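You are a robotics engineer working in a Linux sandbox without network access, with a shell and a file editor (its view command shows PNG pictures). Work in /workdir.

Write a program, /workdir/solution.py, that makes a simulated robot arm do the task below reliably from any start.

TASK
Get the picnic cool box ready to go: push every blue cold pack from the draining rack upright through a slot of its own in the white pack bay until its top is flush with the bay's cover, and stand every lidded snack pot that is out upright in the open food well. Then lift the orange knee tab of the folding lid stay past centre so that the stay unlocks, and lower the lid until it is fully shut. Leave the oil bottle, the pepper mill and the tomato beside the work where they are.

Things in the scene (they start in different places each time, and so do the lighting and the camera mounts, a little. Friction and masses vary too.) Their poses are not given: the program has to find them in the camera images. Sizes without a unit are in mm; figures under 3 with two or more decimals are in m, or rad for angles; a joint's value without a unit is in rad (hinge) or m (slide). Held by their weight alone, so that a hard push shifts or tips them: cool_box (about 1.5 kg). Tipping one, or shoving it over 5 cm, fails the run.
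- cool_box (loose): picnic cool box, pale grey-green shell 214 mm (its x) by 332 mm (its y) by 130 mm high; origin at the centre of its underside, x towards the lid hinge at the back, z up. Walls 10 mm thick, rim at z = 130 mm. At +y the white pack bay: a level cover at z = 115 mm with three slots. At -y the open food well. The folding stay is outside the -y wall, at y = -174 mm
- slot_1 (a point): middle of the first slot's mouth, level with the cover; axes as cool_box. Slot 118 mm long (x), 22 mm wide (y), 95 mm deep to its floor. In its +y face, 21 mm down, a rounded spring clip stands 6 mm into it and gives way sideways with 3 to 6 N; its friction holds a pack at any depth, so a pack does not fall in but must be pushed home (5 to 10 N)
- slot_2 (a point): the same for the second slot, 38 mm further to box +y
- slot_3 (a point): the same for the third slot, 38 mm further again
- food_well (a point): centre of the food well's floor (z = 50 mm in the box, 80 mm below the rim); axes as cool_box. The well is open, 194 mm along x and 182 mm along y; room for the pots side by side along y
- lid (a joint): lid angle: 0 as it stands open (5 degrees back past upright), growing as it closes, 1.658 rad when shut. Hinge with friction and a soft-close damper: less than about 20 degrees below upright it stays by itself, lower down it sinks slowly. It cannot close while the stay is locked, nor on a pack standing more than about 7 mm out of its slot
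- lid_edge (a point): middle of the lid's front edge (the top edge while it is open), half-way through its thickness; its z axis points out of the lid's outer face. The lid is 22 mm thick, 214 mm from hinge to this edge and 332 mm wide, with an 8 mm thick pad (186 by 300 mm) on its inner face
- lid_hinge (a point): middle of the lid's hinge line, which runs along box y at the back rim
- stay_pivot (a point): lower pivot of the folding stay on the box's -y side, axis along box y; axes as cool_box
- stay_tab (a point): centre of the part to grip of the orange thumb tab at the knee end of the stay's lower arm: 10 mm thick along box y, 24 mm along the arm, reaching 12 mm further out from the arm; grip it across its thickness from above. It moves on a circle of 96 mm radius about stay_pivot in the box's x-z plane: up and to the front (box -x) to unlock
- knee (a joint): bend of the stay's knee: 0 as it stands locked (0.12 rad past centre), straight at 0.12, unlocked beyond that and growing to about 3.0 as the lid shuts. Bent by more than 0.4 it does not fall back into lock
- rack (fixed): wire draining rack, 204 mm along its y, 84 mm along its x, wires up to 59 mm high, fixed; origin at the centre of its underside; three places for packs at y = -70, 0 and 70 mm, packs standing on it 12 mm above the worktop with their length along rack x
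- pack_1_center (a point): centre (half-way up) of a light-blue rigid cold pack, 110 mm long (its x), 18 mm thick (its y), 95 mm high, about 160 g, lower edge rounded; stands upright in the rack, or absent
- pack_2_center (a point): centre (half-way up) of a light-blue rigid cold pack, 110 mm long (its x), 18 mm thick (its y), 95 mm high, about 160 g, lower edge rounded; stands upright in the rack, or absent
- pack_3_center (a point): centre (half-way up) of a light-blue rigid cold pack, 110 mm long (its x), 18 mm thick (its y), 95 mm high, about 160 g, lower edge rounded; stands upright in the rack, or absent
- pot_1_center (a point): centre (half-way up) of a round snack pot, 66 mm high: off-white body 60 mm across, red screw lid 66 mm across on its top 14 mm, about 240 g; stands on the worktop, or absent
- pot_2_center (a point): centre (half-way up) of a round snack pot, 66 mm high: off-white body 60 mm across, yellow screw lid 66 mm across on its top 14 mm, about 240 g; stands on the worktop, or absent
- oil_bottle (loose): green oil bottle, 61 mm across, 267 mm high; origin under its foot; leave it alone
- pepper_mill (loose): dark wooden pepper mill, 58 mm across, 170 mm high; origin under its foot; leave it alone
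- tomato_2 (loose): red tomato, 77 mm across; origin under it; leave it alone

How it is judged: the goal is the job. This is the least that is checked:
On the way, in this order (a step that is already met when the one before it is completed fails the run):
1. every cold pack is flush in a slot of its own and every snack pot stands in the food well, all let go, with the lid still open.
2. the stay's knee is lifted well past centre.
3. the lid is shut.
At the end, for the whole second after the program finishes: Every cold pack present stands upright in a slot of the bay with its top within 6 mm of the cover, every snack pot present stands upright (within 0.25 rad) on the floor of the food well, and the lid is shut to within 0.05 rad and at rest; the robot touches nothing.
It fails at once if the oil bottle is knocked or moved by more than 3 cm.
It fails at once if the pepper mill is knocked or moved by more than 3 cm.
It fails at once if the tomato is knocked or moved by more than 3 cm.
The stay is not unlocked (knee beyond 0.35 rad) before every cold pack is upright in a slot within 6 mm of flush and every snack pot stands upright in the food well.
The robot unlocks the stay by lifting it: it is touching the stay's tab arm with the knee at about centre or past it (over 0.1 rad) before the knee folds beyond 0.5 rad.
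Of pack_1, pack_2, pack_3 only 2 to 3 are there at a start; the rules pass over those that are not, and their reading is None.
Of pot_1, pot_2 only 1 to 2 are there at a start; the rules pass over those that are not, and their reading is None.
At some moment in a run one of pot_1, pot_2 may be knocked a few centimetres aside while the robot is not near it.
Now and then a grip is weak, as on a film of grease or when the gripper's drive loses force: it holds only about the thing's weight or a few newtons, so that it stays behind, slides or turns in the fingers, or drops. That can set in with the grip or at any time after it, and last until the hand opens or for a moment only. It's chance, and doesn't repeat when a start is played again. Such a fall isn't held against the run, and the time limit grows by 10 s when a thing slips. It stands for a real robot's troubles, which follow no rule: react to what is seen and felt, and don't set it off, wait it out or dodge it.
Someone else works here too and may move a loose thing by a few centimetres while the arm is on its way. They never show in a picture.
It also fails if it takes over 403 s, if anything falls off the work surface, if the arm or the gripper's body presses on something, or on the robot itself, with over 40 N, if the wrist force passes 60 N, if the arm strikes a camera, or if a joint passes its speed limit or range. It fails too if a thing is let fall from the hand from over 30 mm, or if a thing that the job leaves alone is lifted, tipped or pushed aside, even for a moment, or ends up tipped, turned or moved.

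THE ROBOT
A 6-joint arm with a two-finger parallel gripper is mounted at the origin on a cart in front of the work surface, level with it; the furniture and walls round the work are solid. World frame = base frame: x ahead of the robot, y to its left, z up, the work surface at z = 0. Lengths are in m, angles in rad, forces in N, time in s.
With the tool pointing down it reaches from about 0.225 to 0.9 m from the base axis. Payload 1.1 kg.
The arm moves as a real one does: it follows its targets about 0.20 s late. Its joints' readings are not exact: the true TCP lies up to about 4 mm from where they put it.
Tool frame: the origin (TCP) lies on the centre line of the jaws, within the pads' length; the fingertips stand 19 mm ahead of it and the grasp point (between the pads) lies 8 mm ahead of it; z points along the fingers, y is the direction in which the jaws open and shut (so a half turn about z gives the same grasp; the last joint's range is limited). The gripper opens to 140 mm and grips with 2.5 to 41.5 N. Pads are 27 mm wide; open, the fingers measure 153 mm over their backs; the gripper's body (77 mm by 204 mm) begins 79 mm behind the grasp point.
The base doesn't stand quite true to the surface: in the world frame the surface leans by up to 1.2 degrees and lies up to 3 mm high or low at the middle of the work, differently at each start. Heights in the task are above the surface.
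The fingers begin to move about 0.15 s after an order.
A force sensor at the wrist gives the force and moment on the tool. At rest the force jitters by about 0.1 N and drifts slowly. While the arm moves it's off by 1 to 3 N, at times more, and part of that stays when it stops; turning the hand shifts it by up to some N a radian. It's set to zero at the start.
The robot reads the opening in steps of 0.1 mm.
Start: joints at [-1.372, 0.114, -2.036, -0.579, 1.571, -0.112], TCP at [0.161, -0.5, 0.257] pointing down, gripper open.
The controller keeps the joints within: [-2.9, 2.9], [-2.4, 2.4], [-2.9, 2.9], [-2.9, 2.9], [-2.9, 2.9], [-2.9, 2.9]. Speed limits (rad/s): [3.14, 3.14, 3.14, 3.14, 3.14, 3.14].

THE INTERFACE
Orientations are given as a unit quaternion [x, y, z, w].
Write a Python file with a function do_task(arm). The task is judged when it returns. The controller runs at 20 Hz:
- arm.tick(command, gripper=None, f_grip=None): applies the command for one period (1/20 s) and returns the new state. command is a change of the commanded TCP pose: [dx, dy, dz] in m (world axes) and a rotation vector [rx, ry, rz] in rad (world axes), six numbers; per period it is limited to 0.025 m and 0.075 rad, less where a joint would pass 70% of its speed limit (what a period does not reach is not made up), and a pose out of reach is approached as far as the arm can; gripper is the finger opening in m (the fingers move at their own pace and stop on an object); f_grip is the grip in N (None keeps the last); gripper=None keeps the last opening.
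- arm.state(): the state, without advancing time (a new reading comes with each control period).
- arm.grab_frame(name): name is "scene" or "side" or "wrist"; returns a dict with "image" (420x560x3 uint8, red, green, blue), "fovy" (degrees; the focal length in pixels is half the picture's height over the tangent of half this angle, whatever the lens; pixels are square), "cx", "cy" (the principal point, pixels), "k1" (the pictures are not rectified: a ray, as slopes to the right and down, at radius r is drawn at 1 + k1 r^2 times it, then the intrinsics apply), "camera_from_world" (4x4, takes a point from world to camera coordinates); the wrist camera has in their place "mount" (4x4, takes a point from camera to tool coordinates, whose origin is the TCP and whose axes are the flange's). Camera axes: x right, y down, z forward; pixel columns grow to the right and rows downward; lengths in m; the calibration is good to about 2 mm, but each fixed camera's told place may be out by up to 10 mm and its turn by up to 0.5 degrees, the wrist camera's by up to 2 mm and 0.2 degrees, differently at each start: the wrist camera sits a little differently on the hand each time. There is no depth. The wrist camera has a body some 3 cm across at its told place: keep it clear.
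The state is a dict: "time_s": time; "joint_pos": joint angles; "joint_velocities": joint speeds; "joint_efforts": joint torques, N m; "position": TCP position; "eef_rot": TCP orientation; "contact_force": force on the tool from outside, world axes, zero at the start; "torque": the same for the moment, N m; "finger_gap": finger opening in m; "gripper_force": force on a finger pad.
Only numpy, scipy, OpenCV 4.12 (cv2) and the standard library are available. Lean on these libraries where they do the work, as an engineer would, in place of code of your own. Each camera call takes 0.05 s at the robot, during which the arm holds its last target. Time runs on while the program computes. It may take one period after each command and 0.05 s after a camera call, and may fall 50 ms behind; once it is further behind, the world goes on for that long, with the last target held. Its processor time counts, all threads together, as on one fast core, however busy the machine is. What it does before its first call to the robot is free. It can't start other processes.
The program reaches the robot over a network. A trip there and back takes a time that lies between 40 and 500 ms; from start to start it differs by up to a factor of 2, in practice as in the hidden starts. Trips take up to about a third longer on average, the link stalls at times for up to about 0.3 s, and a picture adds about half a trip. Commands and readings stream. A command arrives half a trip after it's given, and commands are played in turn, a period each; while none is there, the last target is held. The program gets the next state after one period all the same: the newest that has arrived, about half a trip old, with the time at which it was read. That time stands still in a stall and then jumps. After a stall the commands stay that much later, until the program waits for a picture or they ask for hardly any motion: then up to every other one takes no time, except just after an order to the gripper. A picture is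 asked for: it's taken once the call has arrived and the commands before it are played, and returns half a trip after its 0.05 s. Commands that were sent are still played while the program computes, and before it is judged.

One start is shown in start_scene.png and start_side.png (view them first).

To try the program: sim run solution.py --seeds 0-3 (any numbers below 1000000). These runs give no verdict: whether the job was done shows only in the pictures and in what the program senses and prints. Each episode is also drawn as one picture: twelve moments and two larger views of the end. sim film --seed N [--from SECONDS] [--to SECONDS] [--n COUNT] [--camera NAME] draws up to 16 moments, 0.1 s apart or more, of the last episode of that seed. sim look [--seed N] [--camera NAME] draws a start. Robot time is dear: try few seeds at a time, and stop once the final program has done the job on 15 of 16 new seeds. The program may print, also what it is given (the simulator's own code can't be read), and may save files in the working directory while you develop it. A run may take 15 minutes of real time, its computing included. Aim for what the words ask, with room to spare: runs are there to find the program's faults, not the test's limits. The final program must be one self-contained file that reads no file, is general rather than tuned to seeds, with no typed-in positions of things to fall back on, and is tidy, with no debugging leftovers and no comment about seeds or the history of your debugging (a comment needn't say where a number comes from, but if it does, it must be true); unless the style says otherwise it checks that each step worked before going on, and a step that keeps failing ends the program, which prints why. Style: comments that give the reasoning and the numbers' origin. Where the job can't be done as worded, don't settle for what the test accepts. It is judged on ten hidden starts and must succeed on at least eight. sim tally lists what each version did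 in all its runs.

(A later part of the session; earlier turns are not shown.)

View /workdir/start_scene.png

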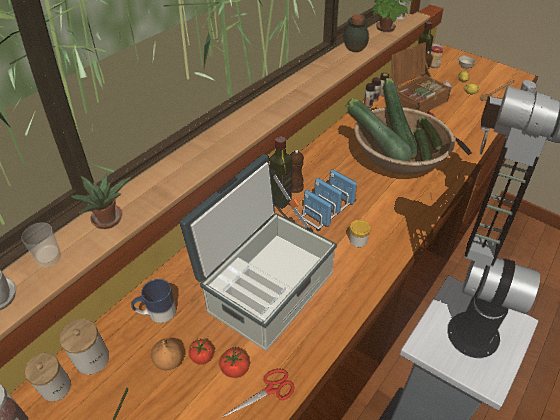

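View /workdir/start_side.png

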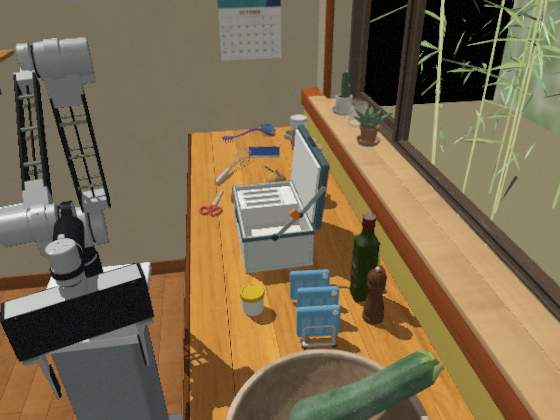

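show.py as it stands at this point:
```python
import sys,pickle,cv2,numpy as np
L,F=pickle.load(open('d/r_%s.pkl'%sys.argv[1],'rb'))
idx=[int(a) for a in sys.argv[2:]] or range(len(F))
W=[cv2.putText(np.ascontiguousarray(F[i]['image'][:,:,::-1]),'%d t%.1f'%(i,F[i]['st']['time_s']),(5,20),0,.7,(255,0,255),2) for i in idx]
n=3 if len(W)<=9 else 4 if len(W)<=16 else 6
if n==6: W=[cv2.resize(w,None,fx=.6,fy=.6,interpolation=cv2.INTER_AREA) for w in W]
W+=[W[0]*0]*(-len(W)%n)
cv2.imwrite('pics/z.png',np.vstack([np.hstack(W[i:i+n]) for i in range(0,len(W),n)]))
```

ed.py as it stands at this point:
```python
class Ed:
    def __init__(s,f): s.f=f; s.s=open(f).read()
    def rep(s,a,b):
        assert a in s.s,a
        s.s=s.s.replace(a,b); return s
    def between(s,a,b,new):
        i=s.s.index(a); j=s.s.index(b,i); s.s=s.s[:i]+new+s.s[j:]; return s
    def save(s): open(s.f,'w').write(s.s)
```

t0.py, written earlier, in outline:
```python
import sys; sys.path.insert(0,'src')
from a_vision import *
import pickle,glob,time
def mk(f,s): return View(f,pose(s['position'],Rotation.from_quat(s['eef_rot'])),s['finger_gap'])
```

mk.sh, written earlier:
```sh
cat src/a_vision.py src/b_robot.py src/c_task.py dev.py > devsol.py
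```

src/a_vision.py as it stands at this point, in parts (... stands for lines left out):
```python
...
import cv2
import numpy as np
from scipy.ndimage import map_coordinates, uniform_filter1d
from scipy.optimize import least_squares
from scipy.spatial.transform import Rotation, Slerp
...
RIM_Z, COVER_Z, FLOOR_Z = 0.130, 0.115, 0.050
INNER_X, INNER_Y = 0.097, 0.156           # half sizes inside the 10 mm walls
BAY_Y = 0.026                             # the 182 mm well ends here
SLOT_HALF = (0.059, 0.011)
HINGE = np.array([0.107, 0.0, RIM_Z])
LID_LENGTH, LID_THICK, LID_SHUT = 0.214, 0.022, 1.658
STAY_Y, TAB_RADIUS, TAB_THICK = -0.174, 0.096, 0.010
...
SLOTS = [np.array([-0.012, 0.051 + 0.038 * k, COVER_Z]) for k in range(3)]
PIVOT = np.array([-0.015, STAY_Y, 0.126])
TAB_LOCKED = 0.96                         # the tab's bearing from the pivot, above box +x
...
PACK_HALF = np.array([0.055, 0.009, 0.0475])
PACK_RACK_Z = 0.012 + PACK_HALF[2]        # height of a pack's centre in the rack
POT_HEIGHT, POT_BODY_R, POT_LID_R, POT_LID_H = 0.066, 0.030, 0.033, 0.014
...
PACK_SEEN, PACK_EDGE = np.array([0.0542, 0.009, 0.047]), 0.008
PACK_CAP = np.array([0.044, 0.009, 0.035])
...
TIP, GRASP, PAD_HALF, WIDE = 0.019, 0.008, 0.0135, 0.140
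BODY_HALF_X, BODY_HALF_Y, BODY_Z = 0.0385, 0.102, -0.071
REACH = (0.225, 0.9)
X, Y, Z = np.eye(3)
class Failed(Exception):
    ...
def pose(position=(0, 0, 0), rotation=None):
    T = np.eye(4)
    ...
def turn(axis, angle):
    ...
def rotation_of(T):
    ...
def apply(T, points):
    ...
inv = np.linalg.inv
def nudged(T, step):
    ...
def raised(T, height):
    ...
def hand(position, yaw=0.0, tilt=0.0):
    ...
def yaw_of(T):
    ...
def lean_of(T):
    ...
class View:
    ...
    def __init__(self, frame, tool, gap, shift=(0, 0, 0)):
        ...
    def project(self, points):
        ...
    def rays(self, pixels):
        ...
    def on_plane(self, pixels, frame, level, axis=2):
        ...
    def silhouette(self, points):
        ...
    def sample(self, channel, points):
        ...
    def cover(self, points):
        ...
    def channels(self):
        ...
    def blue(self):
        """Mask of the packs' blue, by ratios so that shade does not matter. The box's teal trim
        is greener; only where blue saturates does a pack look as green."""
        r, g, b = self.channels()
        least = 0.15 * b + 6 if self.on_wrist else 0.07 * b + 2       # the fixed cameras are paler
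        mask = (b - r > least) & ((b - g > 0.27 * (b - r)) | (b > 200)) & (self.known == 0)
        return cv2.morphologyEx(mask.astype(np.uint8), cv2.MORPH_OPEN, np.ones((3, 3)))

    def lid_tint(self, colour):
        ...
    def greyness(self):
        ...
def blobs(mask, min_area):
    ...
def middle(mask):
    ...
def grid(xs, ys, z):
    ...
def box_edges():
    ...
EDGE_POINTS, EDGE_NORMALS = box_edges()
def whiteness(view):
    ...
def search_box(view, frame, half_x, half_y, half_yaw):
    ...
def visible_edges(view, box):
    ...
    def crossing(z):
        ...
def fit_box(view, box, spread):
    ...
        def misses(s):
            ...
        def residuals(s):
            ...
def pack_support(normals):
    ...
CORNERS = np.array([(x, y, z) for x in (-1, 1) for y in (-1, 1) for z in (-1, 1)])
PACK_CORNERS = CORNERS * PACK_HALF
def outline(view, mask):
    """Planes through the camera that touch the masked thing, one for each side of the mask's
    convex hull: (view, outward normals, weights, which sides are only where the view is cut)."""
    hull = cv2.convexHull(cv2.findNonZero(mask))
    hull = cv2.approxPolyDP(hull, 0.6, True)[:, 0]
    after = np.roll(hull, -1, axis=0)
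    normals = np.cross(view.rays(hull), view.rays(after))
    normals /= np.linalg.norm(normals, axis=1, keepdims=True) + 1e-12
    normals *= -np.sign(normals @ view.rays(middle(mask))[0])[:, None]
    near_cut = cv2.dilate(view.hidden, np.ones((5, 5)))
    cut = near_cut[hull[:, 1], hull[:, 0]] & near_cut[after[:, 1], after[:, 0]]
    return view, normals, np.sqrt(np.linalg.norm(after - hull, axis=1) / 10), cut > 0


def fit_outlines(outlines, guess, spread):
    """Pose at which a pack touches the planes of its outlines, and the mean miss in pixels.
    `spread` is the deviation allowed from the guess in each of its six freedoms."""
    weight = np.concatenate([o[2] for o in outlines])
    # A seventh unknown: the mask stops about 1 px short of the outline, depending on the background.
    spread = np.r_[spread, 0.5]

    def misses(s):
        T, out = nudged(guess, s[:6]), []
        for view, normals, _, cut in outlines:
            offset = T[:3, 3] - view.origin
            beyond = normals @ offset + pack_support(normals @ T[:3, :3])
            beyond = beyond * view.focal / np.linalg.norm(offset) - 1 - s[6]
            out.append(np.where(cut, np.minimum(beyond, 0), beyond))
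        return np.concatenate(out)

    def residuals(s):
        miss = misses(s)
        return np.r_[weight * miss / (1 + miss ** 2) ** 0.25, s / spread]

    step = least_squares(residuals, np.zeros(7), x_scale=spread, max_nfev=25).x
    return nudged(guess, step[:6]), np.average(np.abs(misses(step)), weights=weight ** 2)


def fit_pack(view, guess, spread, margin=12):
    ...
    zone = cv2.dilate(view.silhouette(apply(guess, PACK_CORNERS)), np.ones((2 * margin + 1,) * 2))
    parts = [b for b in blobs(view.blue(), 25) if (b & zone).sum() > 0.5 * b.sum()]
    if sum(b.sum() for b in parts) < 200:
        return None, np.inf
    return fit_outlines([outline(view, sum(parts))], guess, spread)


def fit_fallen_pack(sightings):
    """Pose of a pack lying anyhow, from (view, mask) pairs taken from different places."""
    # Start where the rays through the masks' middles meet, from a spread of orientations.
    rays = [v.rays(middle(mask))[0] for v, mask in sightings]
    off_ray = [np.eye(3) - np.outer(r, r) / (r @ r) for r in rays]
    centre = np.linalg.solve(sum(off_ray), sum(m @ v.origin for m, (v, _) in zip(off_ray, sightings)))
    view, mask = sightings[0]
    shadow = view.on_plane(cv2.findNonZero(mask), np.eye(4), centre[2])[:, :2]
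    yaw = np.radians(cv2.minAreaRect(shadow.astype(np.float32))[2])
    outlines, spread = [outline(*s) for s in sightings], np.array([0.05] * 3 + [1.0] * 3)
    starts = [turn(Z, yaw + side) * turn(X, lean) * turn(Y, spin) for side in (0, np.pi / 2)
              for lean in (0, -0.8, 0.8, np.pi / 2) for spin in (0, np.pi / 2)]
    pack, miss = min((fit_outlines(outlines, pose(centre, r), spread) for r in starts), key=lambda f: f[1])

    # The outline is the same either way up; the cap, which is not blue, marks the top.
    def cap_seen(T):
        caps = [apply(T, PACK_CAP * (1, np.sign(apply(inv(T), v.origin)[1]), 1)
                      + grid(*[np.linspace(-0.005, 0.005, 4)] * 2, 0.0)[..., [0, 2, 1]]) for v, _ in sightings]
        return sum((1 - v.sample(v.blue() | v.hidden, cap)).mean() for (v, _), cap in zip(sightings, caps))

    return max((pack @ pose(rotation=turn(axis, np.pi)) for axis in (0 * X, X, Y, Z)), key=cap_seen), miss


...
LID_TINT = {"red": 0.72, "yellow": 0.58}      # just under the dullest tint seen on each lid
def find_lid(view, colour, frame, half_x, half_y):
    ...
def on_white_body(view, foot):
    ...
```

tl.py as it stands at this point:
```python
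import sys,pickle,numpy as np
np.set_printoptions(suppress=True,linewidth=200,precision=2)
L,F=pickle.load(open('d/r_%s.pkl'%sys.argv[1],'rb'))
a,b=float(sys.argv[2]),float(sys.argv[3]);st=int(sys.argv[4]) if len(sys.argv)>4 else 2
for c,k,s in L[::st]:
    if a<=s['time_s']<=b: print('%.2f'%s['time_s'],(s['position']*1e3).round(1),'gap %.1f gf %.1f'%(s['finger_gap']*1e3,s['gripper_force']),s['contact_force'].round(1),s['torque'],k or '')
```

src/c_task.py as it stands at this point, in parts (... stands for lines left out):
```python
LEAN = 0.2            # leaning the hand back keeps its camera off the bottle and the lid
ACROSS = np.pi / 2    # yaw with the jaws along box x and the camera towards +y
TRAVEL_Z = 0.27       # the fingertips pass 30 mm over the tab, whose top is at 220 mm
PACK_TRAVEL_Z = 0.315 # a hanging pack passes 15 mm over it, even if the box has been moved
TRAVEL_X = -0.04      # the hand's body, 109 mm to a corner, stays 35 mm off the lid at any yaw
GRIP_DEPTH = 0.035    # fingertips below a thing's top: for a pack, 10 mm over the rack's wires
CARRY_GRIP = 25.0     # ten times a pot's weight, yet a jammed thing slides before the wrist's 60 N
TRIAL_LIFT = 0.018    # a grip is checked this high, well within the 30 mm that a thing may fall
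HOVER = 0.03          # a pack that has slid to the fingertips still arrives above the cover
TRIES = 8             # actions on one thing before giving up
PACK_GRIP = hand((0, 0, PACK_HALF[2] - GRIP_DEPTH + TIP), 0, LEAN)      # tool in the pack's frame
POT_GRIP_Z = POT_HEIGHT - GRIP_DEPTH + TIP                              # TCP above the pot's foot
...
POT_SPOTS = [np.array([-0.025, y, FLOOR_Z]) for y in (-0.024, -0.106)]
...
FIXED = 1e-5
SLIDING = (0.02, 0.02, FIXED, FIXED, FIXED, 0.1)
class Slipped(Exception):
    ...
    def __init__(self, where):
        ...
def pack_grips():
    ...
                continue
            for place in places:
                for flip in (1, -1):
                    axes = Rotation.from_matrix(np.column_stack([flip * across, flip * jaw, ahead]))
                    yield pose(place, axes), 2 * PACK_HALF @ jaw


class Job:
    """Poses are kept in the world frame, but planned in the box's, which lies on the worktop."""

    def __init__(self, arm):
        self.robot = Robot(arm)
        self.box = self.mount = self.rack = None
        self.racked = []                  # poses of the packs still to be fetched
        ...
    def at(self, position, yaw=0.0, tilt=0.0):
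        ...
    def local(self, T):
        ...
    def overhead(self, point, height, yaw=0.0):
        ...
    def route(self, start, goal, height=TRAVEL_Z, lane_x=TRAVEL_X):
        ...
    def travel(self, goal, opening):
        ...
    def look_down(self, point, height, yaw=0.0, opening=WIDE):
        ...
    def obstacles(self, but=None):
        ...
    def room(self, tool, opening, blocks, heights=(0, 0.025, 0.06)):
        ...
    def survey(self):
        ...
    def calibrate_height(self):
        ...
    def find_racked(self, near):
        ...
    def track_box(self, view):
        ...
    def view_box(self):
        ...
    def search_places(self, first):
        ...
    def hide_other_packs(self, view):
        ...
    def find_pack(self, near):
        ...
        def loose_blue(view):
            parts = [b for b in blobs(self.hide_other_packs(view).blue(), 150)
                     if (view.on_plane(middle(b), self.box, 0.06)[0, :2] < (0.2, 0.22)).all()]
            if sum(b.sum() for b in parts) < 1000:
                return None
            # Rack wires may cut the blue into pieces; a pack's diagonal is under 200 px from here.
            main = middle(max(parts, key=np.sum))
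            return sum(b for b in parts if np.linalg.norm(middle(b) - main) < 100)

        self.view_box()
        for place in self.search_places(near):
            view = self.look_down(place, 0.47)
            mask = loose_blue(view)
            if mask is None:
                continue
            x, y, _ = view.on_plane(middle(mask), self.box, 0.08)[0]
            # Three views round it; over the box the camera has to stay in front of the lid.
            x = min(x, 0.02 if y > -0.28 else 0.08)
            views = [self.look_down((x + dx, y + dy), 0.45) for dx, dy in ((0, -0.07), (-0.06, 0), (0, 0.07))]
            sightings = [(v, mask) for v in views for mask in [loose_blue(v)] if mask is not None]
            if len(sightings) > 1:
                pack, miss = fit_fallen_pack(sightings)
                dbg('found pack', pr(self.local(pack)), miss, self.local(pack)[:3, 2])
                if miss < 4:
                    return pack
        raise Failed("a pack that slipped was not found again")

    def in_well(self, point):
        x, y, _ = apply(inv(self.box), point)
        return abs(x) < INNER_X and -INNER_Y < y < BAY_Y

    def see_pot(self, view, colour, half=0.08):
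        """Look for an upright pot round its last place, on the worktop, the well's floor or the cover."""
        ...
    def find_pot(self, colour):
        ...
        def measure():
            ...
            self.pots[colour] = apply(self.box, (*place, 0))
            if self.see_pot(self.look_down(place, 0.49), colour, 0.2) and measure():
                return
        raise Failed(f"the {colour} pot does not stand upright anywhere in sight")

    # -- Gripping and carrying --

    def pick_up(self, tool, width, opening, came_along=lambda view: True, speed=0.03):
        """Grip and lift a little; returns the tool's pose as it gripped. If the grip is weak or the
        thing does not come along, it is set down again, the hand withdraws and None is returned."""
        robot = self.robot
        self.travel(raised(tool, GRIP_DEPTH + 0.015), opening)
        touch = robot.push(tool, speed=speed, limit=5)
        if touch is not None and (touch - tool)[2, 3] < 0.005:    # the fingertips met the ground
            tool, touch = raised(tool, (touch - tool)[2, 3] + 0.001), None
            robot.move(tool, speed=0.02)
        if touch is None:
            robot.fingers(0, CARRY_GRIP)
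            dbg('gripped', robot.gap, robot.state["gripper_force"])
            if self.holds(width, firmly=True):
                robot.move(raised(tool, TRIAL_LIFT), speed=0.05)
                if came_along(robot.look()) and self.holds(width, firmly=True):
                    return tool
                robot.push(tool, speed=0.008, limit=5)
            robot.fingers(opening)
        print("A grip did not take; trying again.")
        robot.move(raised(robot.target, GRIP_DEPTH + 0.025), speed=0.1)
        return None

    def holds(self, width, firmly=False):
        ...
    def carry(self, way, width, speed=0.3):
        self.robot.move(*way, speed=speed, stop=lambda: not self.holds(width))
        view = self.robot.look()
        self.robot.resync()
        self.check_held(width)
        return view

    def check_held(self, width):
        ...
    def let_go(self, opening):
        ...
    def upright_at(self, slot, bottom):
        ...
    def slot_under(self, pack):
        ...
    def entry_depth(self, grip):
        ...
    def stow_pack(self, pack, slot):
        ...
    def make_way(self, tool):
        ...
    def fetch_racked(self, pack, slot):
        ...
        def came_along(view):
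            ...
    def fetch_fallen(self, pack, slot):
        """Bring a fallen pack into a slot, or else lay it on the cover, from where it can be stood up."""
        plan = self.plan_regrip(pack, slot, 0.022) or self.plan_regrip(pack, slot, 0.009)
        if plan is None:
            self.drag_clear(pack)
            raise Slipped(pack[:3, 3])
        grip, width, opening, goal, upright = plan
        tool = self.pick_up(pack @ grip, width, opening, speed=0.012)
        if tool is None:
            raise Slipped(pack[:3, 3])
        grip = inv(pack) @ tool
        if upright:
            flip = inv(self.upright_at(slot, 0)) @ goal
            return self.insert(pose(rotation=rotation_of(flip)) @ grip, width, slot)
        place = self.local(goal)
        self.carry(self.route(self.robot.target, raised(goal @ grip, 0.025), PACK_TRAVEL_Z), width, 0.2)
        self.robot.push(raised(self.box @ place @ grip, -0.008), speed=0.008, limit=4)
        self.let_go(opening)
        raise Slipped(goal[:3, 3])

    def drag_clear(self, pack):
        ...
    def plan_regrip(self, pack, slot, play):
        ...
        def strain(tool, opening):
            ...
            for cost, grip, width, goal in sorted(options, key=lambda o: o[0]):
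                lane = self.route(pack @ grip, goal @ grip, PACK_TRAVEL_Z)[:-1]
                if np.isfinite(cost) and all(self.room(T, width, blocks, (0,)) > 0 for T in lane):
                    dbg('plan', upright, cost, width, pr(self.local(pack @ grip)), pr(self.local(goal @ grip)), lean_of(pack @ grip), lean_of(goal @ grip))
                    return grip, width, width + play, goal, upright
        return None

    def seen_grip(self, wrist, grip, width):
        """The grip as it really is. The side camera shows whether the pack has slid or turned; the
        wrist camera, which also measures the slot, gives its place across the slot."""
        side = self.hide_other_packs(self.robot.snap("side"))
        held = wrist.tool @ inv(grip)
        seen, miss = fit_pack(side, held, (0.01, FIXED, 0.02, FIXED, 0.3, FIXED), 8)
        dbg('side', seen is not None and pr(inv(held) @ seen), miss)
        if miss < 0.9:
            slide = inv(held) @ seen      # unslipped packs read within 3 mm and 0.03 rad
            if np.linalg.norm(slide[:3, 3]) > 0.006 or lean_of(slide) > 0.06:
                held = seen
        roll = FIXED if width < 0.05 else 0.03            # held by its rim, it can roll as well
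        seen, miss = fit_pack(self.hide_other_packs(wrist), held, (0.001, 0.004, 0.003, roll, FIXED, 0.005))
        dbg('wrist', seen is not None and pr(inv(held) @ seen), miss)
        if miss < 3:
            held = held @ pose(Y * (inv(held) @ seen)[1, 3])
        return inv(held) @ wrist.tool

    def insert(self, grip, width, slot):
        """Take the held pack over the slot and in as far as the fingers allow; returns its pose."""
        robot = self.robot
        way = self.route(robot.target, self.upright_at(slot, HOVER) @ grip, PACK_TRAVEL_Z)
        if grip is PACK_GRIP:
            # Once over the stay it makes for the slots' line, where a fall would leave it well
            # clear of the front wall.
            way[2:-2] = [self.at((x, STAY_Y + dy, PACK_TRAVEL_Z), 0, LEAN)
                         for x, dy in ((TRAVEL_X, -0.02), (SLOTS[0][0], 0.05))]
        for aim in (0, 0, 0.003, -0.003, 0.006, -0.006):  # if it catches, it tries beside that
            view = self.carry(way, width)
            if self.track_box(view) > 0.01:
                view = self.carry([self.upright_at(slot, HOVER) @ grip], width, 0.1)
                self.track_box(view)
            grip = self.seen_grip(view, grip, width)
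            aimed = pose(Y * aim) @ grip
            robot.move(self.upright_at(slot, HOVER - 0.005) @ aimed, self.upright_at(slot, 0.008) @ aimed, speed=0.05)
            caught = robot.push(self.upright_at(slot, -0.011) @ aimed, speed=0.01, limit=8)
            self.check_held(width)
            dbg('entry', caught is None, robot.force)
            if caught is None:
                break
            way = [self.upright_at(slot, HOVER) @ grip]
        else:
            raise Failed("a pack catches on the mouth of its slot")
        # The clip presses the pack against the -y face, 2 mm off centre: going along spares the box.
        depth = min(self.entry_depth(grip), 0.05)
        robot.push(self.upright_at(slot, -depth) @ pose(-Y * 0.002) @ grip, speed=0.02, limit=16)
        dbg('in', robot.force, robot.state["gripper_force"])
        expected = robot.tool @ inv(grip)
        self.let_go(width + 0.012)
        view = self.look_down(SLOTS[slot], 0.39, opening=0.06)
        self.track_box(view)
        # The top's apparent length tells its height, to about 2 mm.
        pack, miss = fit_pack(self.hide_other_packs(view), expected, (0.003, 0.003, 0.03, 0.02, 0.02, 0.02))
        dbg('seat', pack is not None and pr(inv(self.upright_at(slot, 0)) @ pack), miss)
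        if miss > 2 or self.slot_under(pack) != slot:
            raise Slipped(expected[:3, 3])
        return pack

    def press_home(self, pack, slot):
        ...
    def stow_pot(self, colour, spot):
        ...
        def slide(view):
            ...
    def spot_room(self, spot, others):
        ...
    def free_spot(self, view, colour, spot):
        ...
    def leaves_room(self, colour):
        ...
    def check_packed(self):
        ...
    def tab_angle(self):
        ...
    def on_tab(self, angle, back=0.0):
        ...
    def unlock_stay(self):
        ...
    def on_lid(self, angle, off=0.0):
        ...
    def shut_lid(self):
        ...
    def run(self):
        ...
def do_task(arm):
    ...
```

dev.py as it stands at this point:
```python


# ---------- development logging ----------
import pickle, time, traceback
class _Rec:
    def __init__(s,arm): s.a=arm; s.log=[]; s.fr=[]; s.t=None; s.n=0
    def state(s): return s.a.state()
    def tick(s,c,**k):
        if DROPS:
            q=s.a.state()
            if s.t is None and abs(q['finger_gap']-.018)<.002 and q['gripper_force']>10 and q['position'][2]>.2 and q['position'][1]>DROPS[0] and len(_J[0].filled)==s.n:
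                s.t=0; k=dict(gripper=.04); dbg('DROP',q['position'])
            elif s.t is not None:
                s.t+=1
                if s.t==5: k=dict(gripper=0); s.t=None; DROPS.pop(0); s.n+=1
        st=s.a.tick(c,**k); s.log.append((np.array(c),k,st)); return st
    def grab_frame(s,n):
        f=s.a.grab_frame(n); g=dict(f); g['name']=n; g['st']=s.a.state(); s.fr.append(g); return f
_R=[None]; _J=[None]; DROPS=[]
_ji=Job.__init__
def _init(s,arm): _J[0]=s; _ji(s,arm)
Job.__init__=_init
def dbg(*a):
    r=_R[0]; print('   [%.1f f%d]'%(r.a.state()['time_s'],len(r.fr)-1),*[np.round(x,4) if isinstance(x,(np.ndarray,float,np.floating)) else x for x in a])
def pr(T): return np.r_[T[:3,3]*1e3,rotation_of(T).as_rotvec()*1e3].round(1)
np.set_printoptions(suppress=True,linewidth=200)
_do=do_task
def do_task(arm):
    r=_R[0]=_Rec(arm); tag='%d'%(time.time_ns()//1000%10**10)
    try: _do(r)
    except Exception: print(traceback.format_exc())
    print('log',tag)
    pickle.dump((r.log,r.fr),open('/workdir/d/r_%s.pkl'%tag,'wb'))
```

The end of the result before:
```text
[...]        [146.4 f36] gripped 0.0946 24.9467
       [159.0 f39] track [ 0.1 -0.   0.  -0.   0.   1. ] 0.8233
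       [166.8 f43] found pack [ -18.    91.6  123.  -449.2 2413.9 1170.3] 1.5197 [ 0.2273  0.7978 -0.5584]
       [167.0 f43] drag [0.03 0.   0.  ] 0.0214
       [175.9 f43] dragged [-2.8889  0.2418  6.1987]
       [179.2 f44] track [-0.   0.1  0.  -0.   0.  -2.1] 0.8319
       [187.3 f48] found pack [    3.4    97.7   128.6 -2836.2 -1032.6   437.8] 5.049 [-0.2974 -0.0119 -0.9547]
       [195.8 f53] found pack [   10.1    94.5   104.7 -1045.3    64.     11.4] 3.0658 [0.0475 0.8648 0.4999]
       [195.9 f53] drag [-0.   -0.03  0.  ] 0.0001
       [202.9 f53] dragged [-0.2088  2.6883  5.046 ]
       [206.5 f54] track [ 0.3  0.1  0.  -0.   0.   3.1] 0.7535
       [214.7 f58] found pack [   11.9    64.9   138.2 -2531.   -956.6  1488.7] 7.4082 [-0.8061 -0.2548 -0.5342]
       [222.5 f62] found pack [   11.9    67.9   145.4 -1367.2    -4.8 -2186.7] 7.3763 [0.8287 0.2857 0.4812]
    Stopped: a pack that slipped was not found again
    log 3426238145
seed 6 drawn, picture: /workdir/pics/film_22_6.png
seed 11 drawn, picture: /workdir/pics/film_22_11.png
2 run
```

```bash
cd /workdir; python3 show.py 3426238145 23 24 25 26 41 42 43 47 57; cp pics/z.png pics/z2.png;  python3 show.py 3426239686 17 18 32 33 34 43 46 47 57
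```

View /workdir/pics/z2.png

View /workdir/pics/z.png

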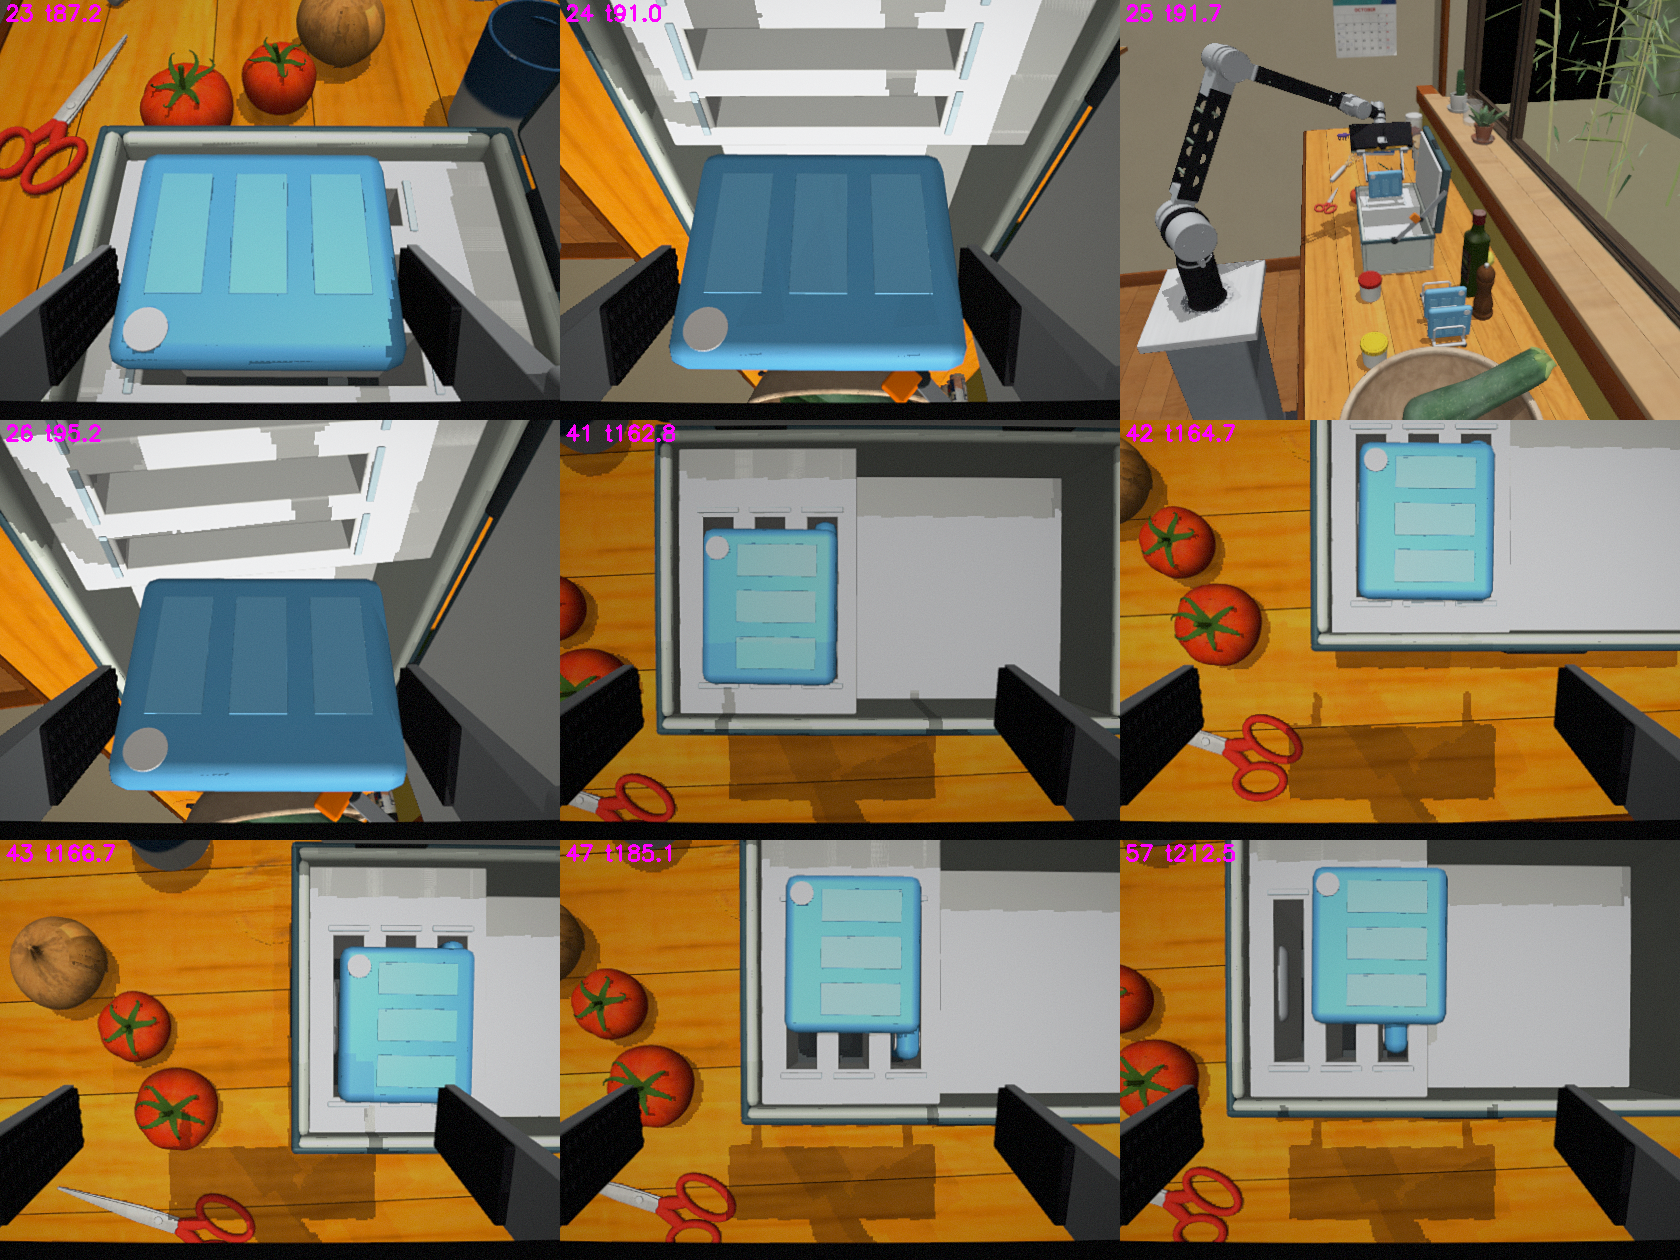

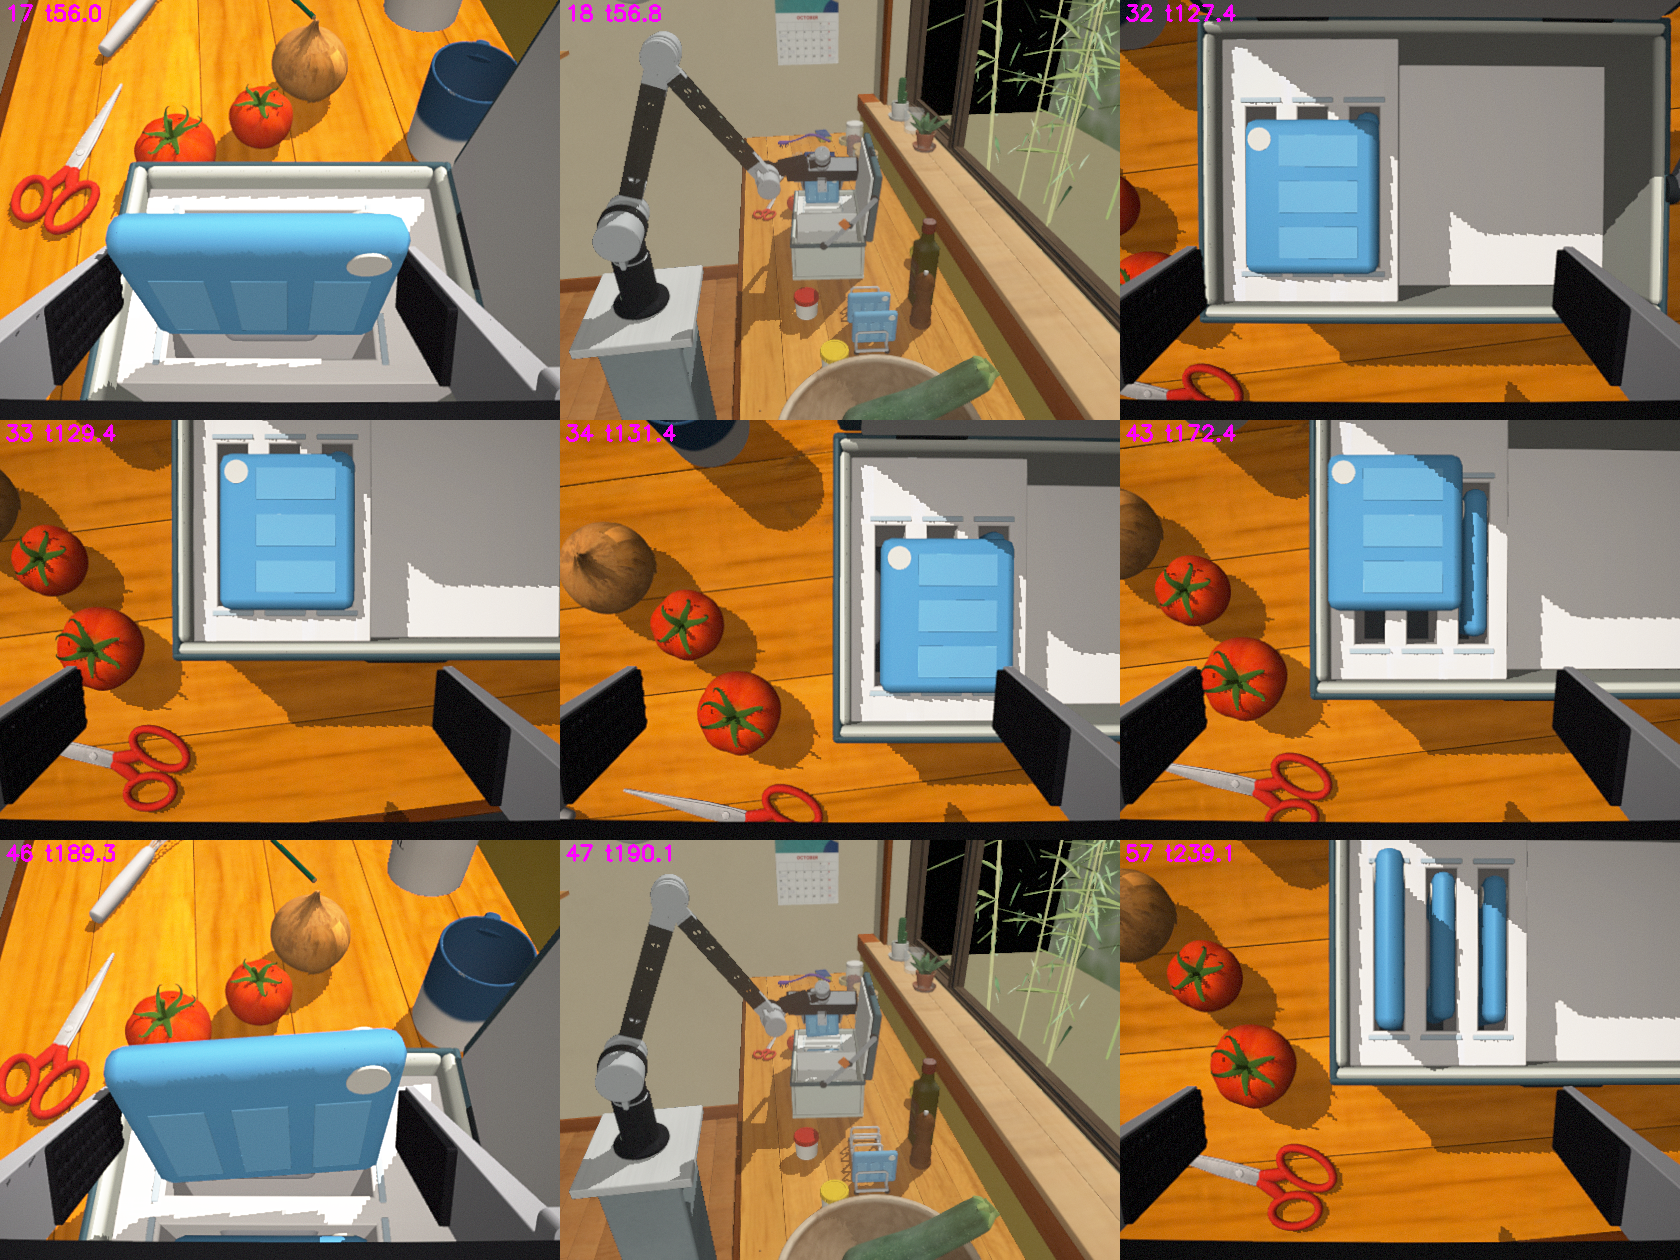

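```bash
cd /workdir; python3 - <<'E'
from ed import Ed
e=Ed('src/a_vision.py')
e.rep("| (b > 200))","| (b > 160))").rep("is greener; only where blue saturates does a pack look as green.","is greener, and darker than a pack is where it looks as green (in full light).")
e.rep('''def fit_fallen_pack(sightings):
    """Pose of a pack lying anyhow, from (view, mask) pairs taken from different places."""''','''def sunk(pack, box):
    """How far a pack would reach into the worktop, the well's floor or the bay's cover."""
    x, y, z = apply(inv(box) @ pack, CORNERS * (PACK_HALF - PACK_EDGE)).T
    inside = (np.abs(x) < INNER_X) & (np.abs(y) < INNER_Y)
    ground = inside * np.where(y > BAY_Y, COVER_Z, FLOOR_Z)
    if lean_of(inv(box) @ pack) < 0.3 or lean_of(inv(box) @ pack) > np.pi - 0.3:
        ground = np.minimum(ground, 0.02 + (y < BAY_Y) * FLOOR_Z)     # it may stand in a slot
    return max(0.0, (ground + PACK_EDGE - z).max())


def fit_fallen_pack(sightings, box):
    """Pose of a pack lying anyhow, from (view, mask) pairs taken from different places."""''')
e.rep('''    pack, miss = min((fit_outlines(outlines, pose(centre, r), spread) for r in starts), key=lambda f: f[1])
''','''    # A partly hidden outline fits several poses; each 5 mm into solid ground counts as 1 px of miss.
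    pack, miss = min((fit_outlines(outlines, pose(centre, r), spread) for r in starts),
                     key=lambda fit: fit[1] + sunk(fit[0], box) / 0.005)
''').save()
E
cat > t6.py <<'E'
from t0 import *
def loose(v,b):
    parts=[m for m in blobs(v.blue(),150) if (v.on_plane(middle(m),b,.06)[0,:2]<(.2,.22)).all() and v.on_plane(middle(m),b,.06)[0,1]>-.2]
    main=middle(max(parts,key=np.sum)); return sum(m for m in parts if np.linalg.norm(middle(m)-main)<100)
o=[]
for tag,sets in (('3426238145',[(39,1),(44,1),(54,1),(18,0)]),('3426239686',[(30,1),(35,1),(40,1),(54,2)])):
    L,F=pickle.load(open('d/r_%s.pkl'%tag,'rb')); V=[mk(f,f['st']) for f in F]
    b=search_box(V[0],pose((.56,0,0)),.3,.4,.3); b,q=fit_box(V[3],search_box(V[3],b,.05,.05,.1),(.01,.01,.01,.03,.03,.05))
    for i,n in sets:
        bb,q=fit_box(V[i],search_box(V[i],b,.03,.03,.05),(.02,.02,1e-5,1e-5,1e-5,.1)); S=[]
        for v in V[i+2:i+5]:
            for k in range(n): v.cover(apply(bb,SLOTS[k]+CORNERS*(*SLOT_HALF,0)))
            S.append((v,loose(v,bb)))
        T,m=fit_fallen_pack(S,bb); l=inv(bb)@T; print(tag,i,l[:3,3],l[:3,2],round(m,2),sunk(T,bb))
        o.append(np.vstack([cv2.resize(ov(v),None,fx=.5,fy=.5) for v,_ in S]))
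cv2.imwrite('pics/z.png',np.hstack(o))
E
python3 t6.py
```

View /workdir/pics/z.png

```text
3426238145 39 [-0.022   0.0957  0.1332] [-0.0675  0.0324 -0.9972] 3.71 0.0
3426238145 44 [0.0085 0.098  0.106 ] [ 0.0511 -0.0011  0.9987] 4.0 0.0
3426238145 54 [0.0111 0.0604 0.1248] [ 0.0083  0.9998 -0.0194] 0.31 0.0
3426238145 18 [-0.0202  0.0884  0.1241] [ 0.0011 -0.9999  0.0115] 0.36 0.0004717171904819045
3426239686 30 [-0.0199  0.0893  0.1271] [ 0.0003  0.9938 -0.1114] 2.88 0.0023406083575417264
3426239686 35 [0.0091 0.0922 0.1205] [-0.0456  0.8721  0.4872] 1.68 0.034645448965270526
3426239686 40 [0.0078 0.1095 0.1286] [0.0105 0.9998 0.0156] 0.7 0.0
3426239686 54 [-0.0164  0.1262  0.1366] [ 0.0028 -0.0203  0.9998] 1.12 0.0
```

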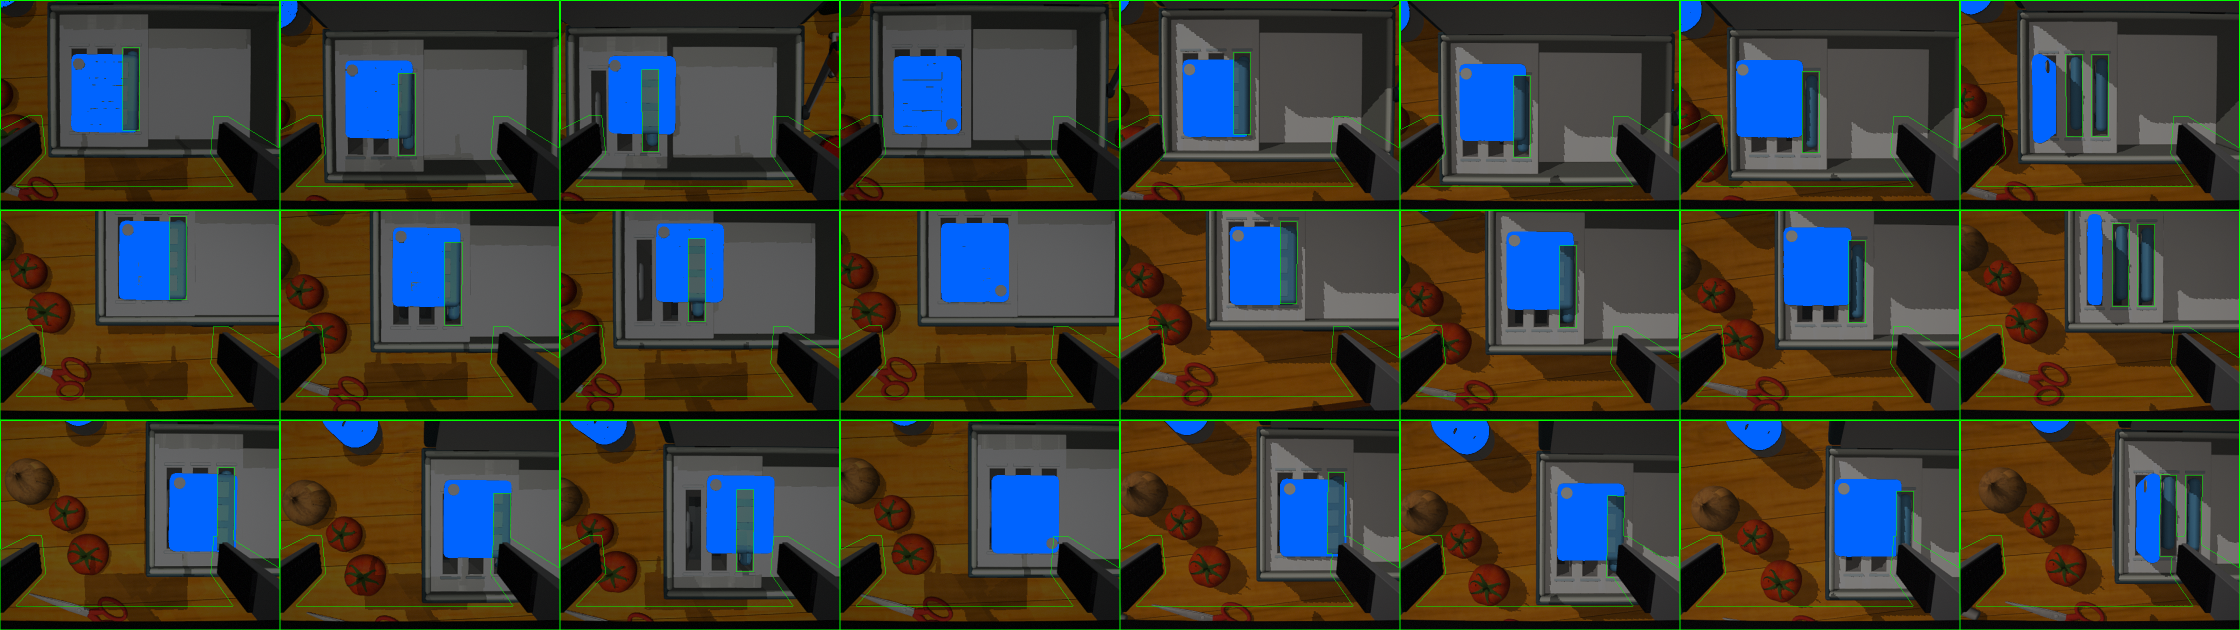

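```bash
cd /workdir; python3 - <<'E'
from ed import Ed
e=Ed('src/a_vision.py')
e.between("    near_cut = cv2.dilate","\n\ndef fit_outlines",'''    along = np.linspace(hull, after, 9).round().astype(int)
    cut = cv2.dilate(view.hidden, np.ones((5, 5)))[along[..., 1], along[..., 0]].mean(0) > 0.5
    return view, normals, np.sqrt(np.linalg.norm(after - hull, axis=1) / 10), cut
''').save()
E
python3 t6.py
```

```text
3426238145 39 [-0.0184  0.0882  0.1254] [ 0.0159  0.9998 -0.0144] 0.27 0.0
3426238145 44 [0.0103 0.09   0.1251] [0.0048 1.     0.0002] 0.33 0.0
3426238145 54 [0.0111 0.0604 0.1248] [ 0.0083  0.9998 -0.0194] 0.31 0.0
3426238145 18 [-0.0201  0.0883  0.1242] [ 0.0005 -0.9999 -0.0111] 0.36 0.00048364705490412663
3426239686 30 [-0.0196  0.0886  0.1273] [-0.001   0.9978 -0.0667] 0.31 0.0
3426239686 35 [0.0093 0.0914 0.1265] [-0.0048  0.9998  0.0218] 0.33 0.0
3426239686 40 [0.0081 0.1091 0.1271] [-0.001   0.9999  0.017 ] 0.3 0.0
3426239686 54 [-0.0166  0.1258  0.1404] [-0.0084 -0.0306  0.9995] 0.87 0.0
```

```bash
cd /workdir; python3 - <<'E'
from ed import Ed
e=Ed('src/c_task.py')
e.rep('''                if miss < 4:
                    return pack
''','''                if miss < 3:
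                    return self.lying_flat(pack)
''')
e.rep('''    def in_well(self, point):''','''    def lying_flat(self, pack):
        """A pack seen nearly flat on a level surface is exactly so; this takes out the fit's noise."""
        T = self.local(pack)
        face = T[:3, 1] * np.sign(T[2, 1])
        for level in (0, FLOOR_Z, COVER_Z):
            if face[2] > np.cos(0.08) and abs(T[2, 3] - PACK_HALF[1] - level) < 0.005:
                level_off = Rotation.align_vectors(Z, face)[0]
                return self.box @ pose((*T[:2, 3], level + PACK_HALF[1]), level_off * rotation_of(T))
        return pack

    def in_well(self, point):''')
e.rep("def pick_up(self, tool, width, opening, came_along=lambda view: True, speed=0.03):","def pick_up(self, tool, width, opening, came_along=lambda view: True, speed=0.03, force=CARRY_GRIP):")
e.rep("robot.fingers(0, CARRY_GRIP)","robot.fingers(0, force)")
e.rep("        tool = self.pick_up(pack @ grip, width, opening, speed=0.012)","        # On the rim only the pads' corners bear, so it takes the gripper's full force.\n        tool = self.pick_up(pack @ grip, width, opening, speed=0.012, force=40 if on_rim(width) else CARRY_GRIP)")
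e.rep('''        self.let_go(opening)
        raise Slipped(goal[:3, 3])
''','''        self.check_held(width)
        self.let_go(opening)
        return goal
''')
e.rep('''        place = self.local(goal)
''','').rep("raised(self.box @ place @ grip, -0.008)","raised(goal @ grip, -0.008)")
e.rep('''class Job:''','''def on_rim(width):
    """Whether a grip of this width is on a pack's rim rather than on its faces."""
    return width > 2 * PACK_HALF[1]


class Job:''')
e.rep("def seen_grip(self, wrist, grip, width):","def seen_grip(self, wrist, grip):")
e.rep('''        roll = FIXED if width < 0.05 else 0.03            # held by its rim, it can roll as well
''','').rep("0.003, roll, FIXED","0.003, FIXED, FIXED")
e.rep('''            if self.track_box(view) > 0.01:
                view = self.carry([self.upright_at(slot, HOVER) @ grip], width, 0.1)
                self.track_box(view)
            grip = self.seen_grip(view, grip, width)
''','''            if not on_rim(width):         # held by the rim it hides the slots, but the box was just seen
                if self.track_box(view) > 0.01:
                    view = self.carry([self.upright_at(slot, HOVER) @ grip], width, 0.1)
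                    self.track_box(view)
                grip = self.seen_grip(view, grip)
''')
e.rep("for aim in (0, 0, 0.003, -0.003, 0.006, -0.006):  # if it catches, it tries beside that","for aim in (0, 0.003, -0.003, 0.006, -0.006, 0):  # if it catches, it tries beside that")
e.save()
e=Ed('src/a_vision.py')
e.rep("fit_fallen_pack(sightings, box)","fit_fallen_pack(sightings, box)").save()
Ed('src/c_task.py').rep("fit_fallen_pack(sightings)","fit_fallen_pack(sightings, self.box)").save()
e=Ed('dev.py')
e.rep("        st=s.a.tick(c,**k);",'''        if PDROPS:
            q=s.a.state()
            if s.u is None and abs(q['finger_gap']-.065)<.002 and q['gripper_force']>10 and q['position'][2]>.2 and q['position'][1]>PDROPS[0] and q['time_s']>s.last+8:
                s.u=0; k=dict(gripper=.09); dbg('PDROP',q['position'])
            elif s.u is not None:
                s.u+=1
                if s.u==5: k=dict(gripper=0); s.u=None; PDROPS.pop(0); s.last=q['time_s']
        st=s.a.tick(c,**k);''').rep("s.n=0\n","s.n=0; s.u=None; s.last=0\n").rep("DROPS=[]\n","DROPS=[]; PDROPS=[]\n").save()
E
sh mk.sh; cp devsol.py drop.py; echo "DROPS[:]=[-0.105,-0.2]; PDROPS[:]=[-0.02]" >> drop.py;  cp devsol.py drop2.py; echo "DROPS[:]=[-0.15,-0.05]; PDROPS[:]=[-0.12,-0.06]" >> drop2.py; sim run drop.py --seeds 12 >o1.txt & sim run drop2.py --seeds 13 > o2.txt; wait; cat o1.txt o2.txt | grep -vE "spare|fine|lifted|pot slide|track"
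```

```text
seed 12: ran (256.98 s, 4.99 s of it while the program computed)
  peaks (forces smoothed over 0.04 s; joint_speed as a share of its limit): {'wrist_N': 16.97, 'joint_speed': 0.58}; upsets: ['pot_1 knocked at 16.7 s']
  printed:
       [8.4 f3] box [552.7 210.3  -4.2 -10.4  -8.3 -77. ] 1.0
       [13.4 f4] touch 0.0014
       [16.3 f5] red [ 0.4636 -0.3518  0.    ] 0.8139 True
       [16.4 f5] yellow [ 0.4416 -0.1363  0.    ] 0.7842 True
       [19.8 f6] racked [  93.8 -426.7   59.5    0.     0.   -28.7] [  97.1 -497.6   59.5   -0.     0.   -39.9]
       [26.7 f7] gripped 0.018 24.8279
       [29.9 f8] DROP [ 0.4863 -0.0974  0.3162]
    Something slipped from the hand; looking for it.
       [42.5 f15] found pack [ -189.9    -7.8     9.5 -1334.6  -985.7   989.9] 0.3209 [-0.9563  0.2924  0.0019]
       [42.6 f15] plan True -0.0024 0.11 [-214.7   -0.2   25.   349.  2334.9 -144.6] [  -12.    35.   144. -1760. -1760.  -729.] 2.345 2.3663
       [53.9 f15] gripped 0.1098 18.8388
    Something slipped from the hand; looking for it.
       [70.3 f23] found pack [ -215.3   -17.3     7.  -1316.7 -1019.3  1054.7] 0.4358 [-0.973   0.2307  0.0082]
       [70.4 f23] plan True -0.0024 0.11 [-240.5  -11.4   25.   273.8 2343.1 -113.4] [  -12.    35.   144. -1760. -1760.  -729.] 2.3454 2.3663
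       [81.8 f23] gripped 0.1096 40.0003
       [91.1 f25] entry True [-0.8563  0.166  -1.5384]
       [93.7 f25] in [-0.2704  4.0855  2.2804] 39.9984
       [99.2 f26] seat [ -0.5  -1.9 -40.4   4.2  -0.7   3.3] 0.0612
       [107.0 f26] pressed -0.0001 [-7.9951 -3.9527 15.5774]
       [116.8 f27] gripped 0.0178 24.9999
       [119.9 f28] DROP [ 0.4831 -0.1996  0.3176]
    Something slipped from the hand; looking for it.
       [132.4 f35] found pack [  -32.6  -221.1     8.3 -1580.5   -23.7     5. ] 0.6046 [-0.0182  0.9998 -0.0098]
       [132.4 f35] plan False -0.003 0.11 [  -32.3  -235.     23.8 -2061.6 -2099.6  -271.4] [  -20.     73.1   138.8 -2081.7 -2081.7  -274.1] 2.89 2.8898
       [142.1 f35] gripped 0.1098 39.9956
       [154.0 f37] plan True -0.0024 0.11 [ -20.   112.9  140.  1760.  1760.  -729. ] [  -12.    73.   144. -1760. -1760.  -729.] 2.346 2.3663
       [162.8 f37] gripped 0.11 13.4465
    Something slipped from the hand; looking for it.
       [177.6 f45] found pack [  -33.8    97.7   126.  -1574.3   -53.3    24.8] 0.2798 [-0.0496  0.9988 -0.0044]
       [177.8 f45] plan False -0.0007 0.095 [  -47.7    97.    138.8 -3107.3   -77.2  -409.1] [  -33.9    87.    138.8 -3114.7     0.   -410.1] 2.8715 2.871
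       [185.2 f45] gripped 0.0942 39.9762
       [193.5 f47] plan True -0.0024 0.11 [ -20.   112.9  140.  1760.  1760.  -729. ] [  -12.    73.   144. -1760. -1760.  -729.] 2.346 2.3663
       [203.1 f47] gripped 0.1096 39.9433
       [211.6 f49] entry True [-0.0886 -0.1446 -1.6975]
       [214.1 f49] in [-0.0406  1.8295  0.7459] 39.9359
       [219.6 f50] seat [ -1.   -2.  -40.1   1.1  -2.7   1.6] 0.1638
       [227.3 f50] pressed -0.0001 [-6.5181 -3.631  14.4363]
       [231.4 f51] see pot yellow 0.8068 [-0.091  -0.3496 -0.    ]
       [231.4 f51] pot grip 1.5708 0.1
       [238.6 f51] gripped 0.0648 24.9996
       [241.3 f52] PDROP [ 0.4521 -0.0136  0.2245]
    Something slipped from the hand; looking for it.
       [246.5 f54] see pot yellow 0.45 [-0.025  -0.0239  0.1906]
       [248.5 f55] see pot yellow 0.45 [-0.025  -0.0239 -0.    ]
       [250.3 f56] see pot yellow 0.45 [-0. -0. -0.]
       [252.9 f57] see pot yellow 0.45 [-0.08   -0.2317  0.    ]
       [255.4 f58] see pot yellow 0.45 [-0.08   -0.4634  0.    ]
    Stopped: the yellow pot does not stand upright anywhere in sight
    log 4593007132
seed 12 drawn, picture: /workdir/pics/film_24_12.png
1 run
seed 13: ran (129.02 s, 2.58 s of it while the program computed)
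  peaks (forces smoothed over 0.04 s; joint_speed as a share of its limit): {'wrist_N': 15.12, 'joint_speed': 0.26}; upsets: ['cool_box was moved 32 mm at 8.8 s', 'pot_1 knocked at 53.3 s']
  printed:
       [7.1 f3] box [574.3 206.8  -6.7  25.7  16.2 -57.8] 0.8247
       [11.4 f4] touch 0.0039
       [14.5 f5] red [ 0.4419 -0.3071  0.    ] 0.8041 True
       [14.5 f5] yellow [ 0.4462 -0.1579  0.    ] 0.7557 True
       [17.6 f6] racked [  76.5 -285.3   59.5    0.    -0.  -103.5] [  70.3 -356.8   59.5    0.     0.   -75.7] [  66.  -430.6   59.5   -0.     0.   -83.9]
    The stay is in the hand's way; easing the box 9 mm aside.
       [35.7 f8] gripped 0.0178 24.9512
    A grip did not take; trying again.
       [47.7 f10] gripped 0.018 24.8109
    A grip did not take; trying again.
       [60.4 f12] gripped 0.018 24.8464
    A grip did not take; trying again.
       [72.5 f14] gripped 0.0182 24.7036
    A grip did not take; trying again.
       [84.8 f16] gripped 0.018 14.235
    A grip did not take; trying again.
       [97.6 f18] gripped 0.018 24.8283
    A grip did not take; trying again.
       [109.4 f20] gripped 0.0183 24.6209
    A grip did not take; trying again.
       [121.6 f22] gripped 0.018 24.8031
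    A grip did not take; trying again.
    Stopped: a pack could not be brought into its slot
    log 4593020120
seed 13 drawn, picture: /workdir/pics/film_23_13.png
1 run
```

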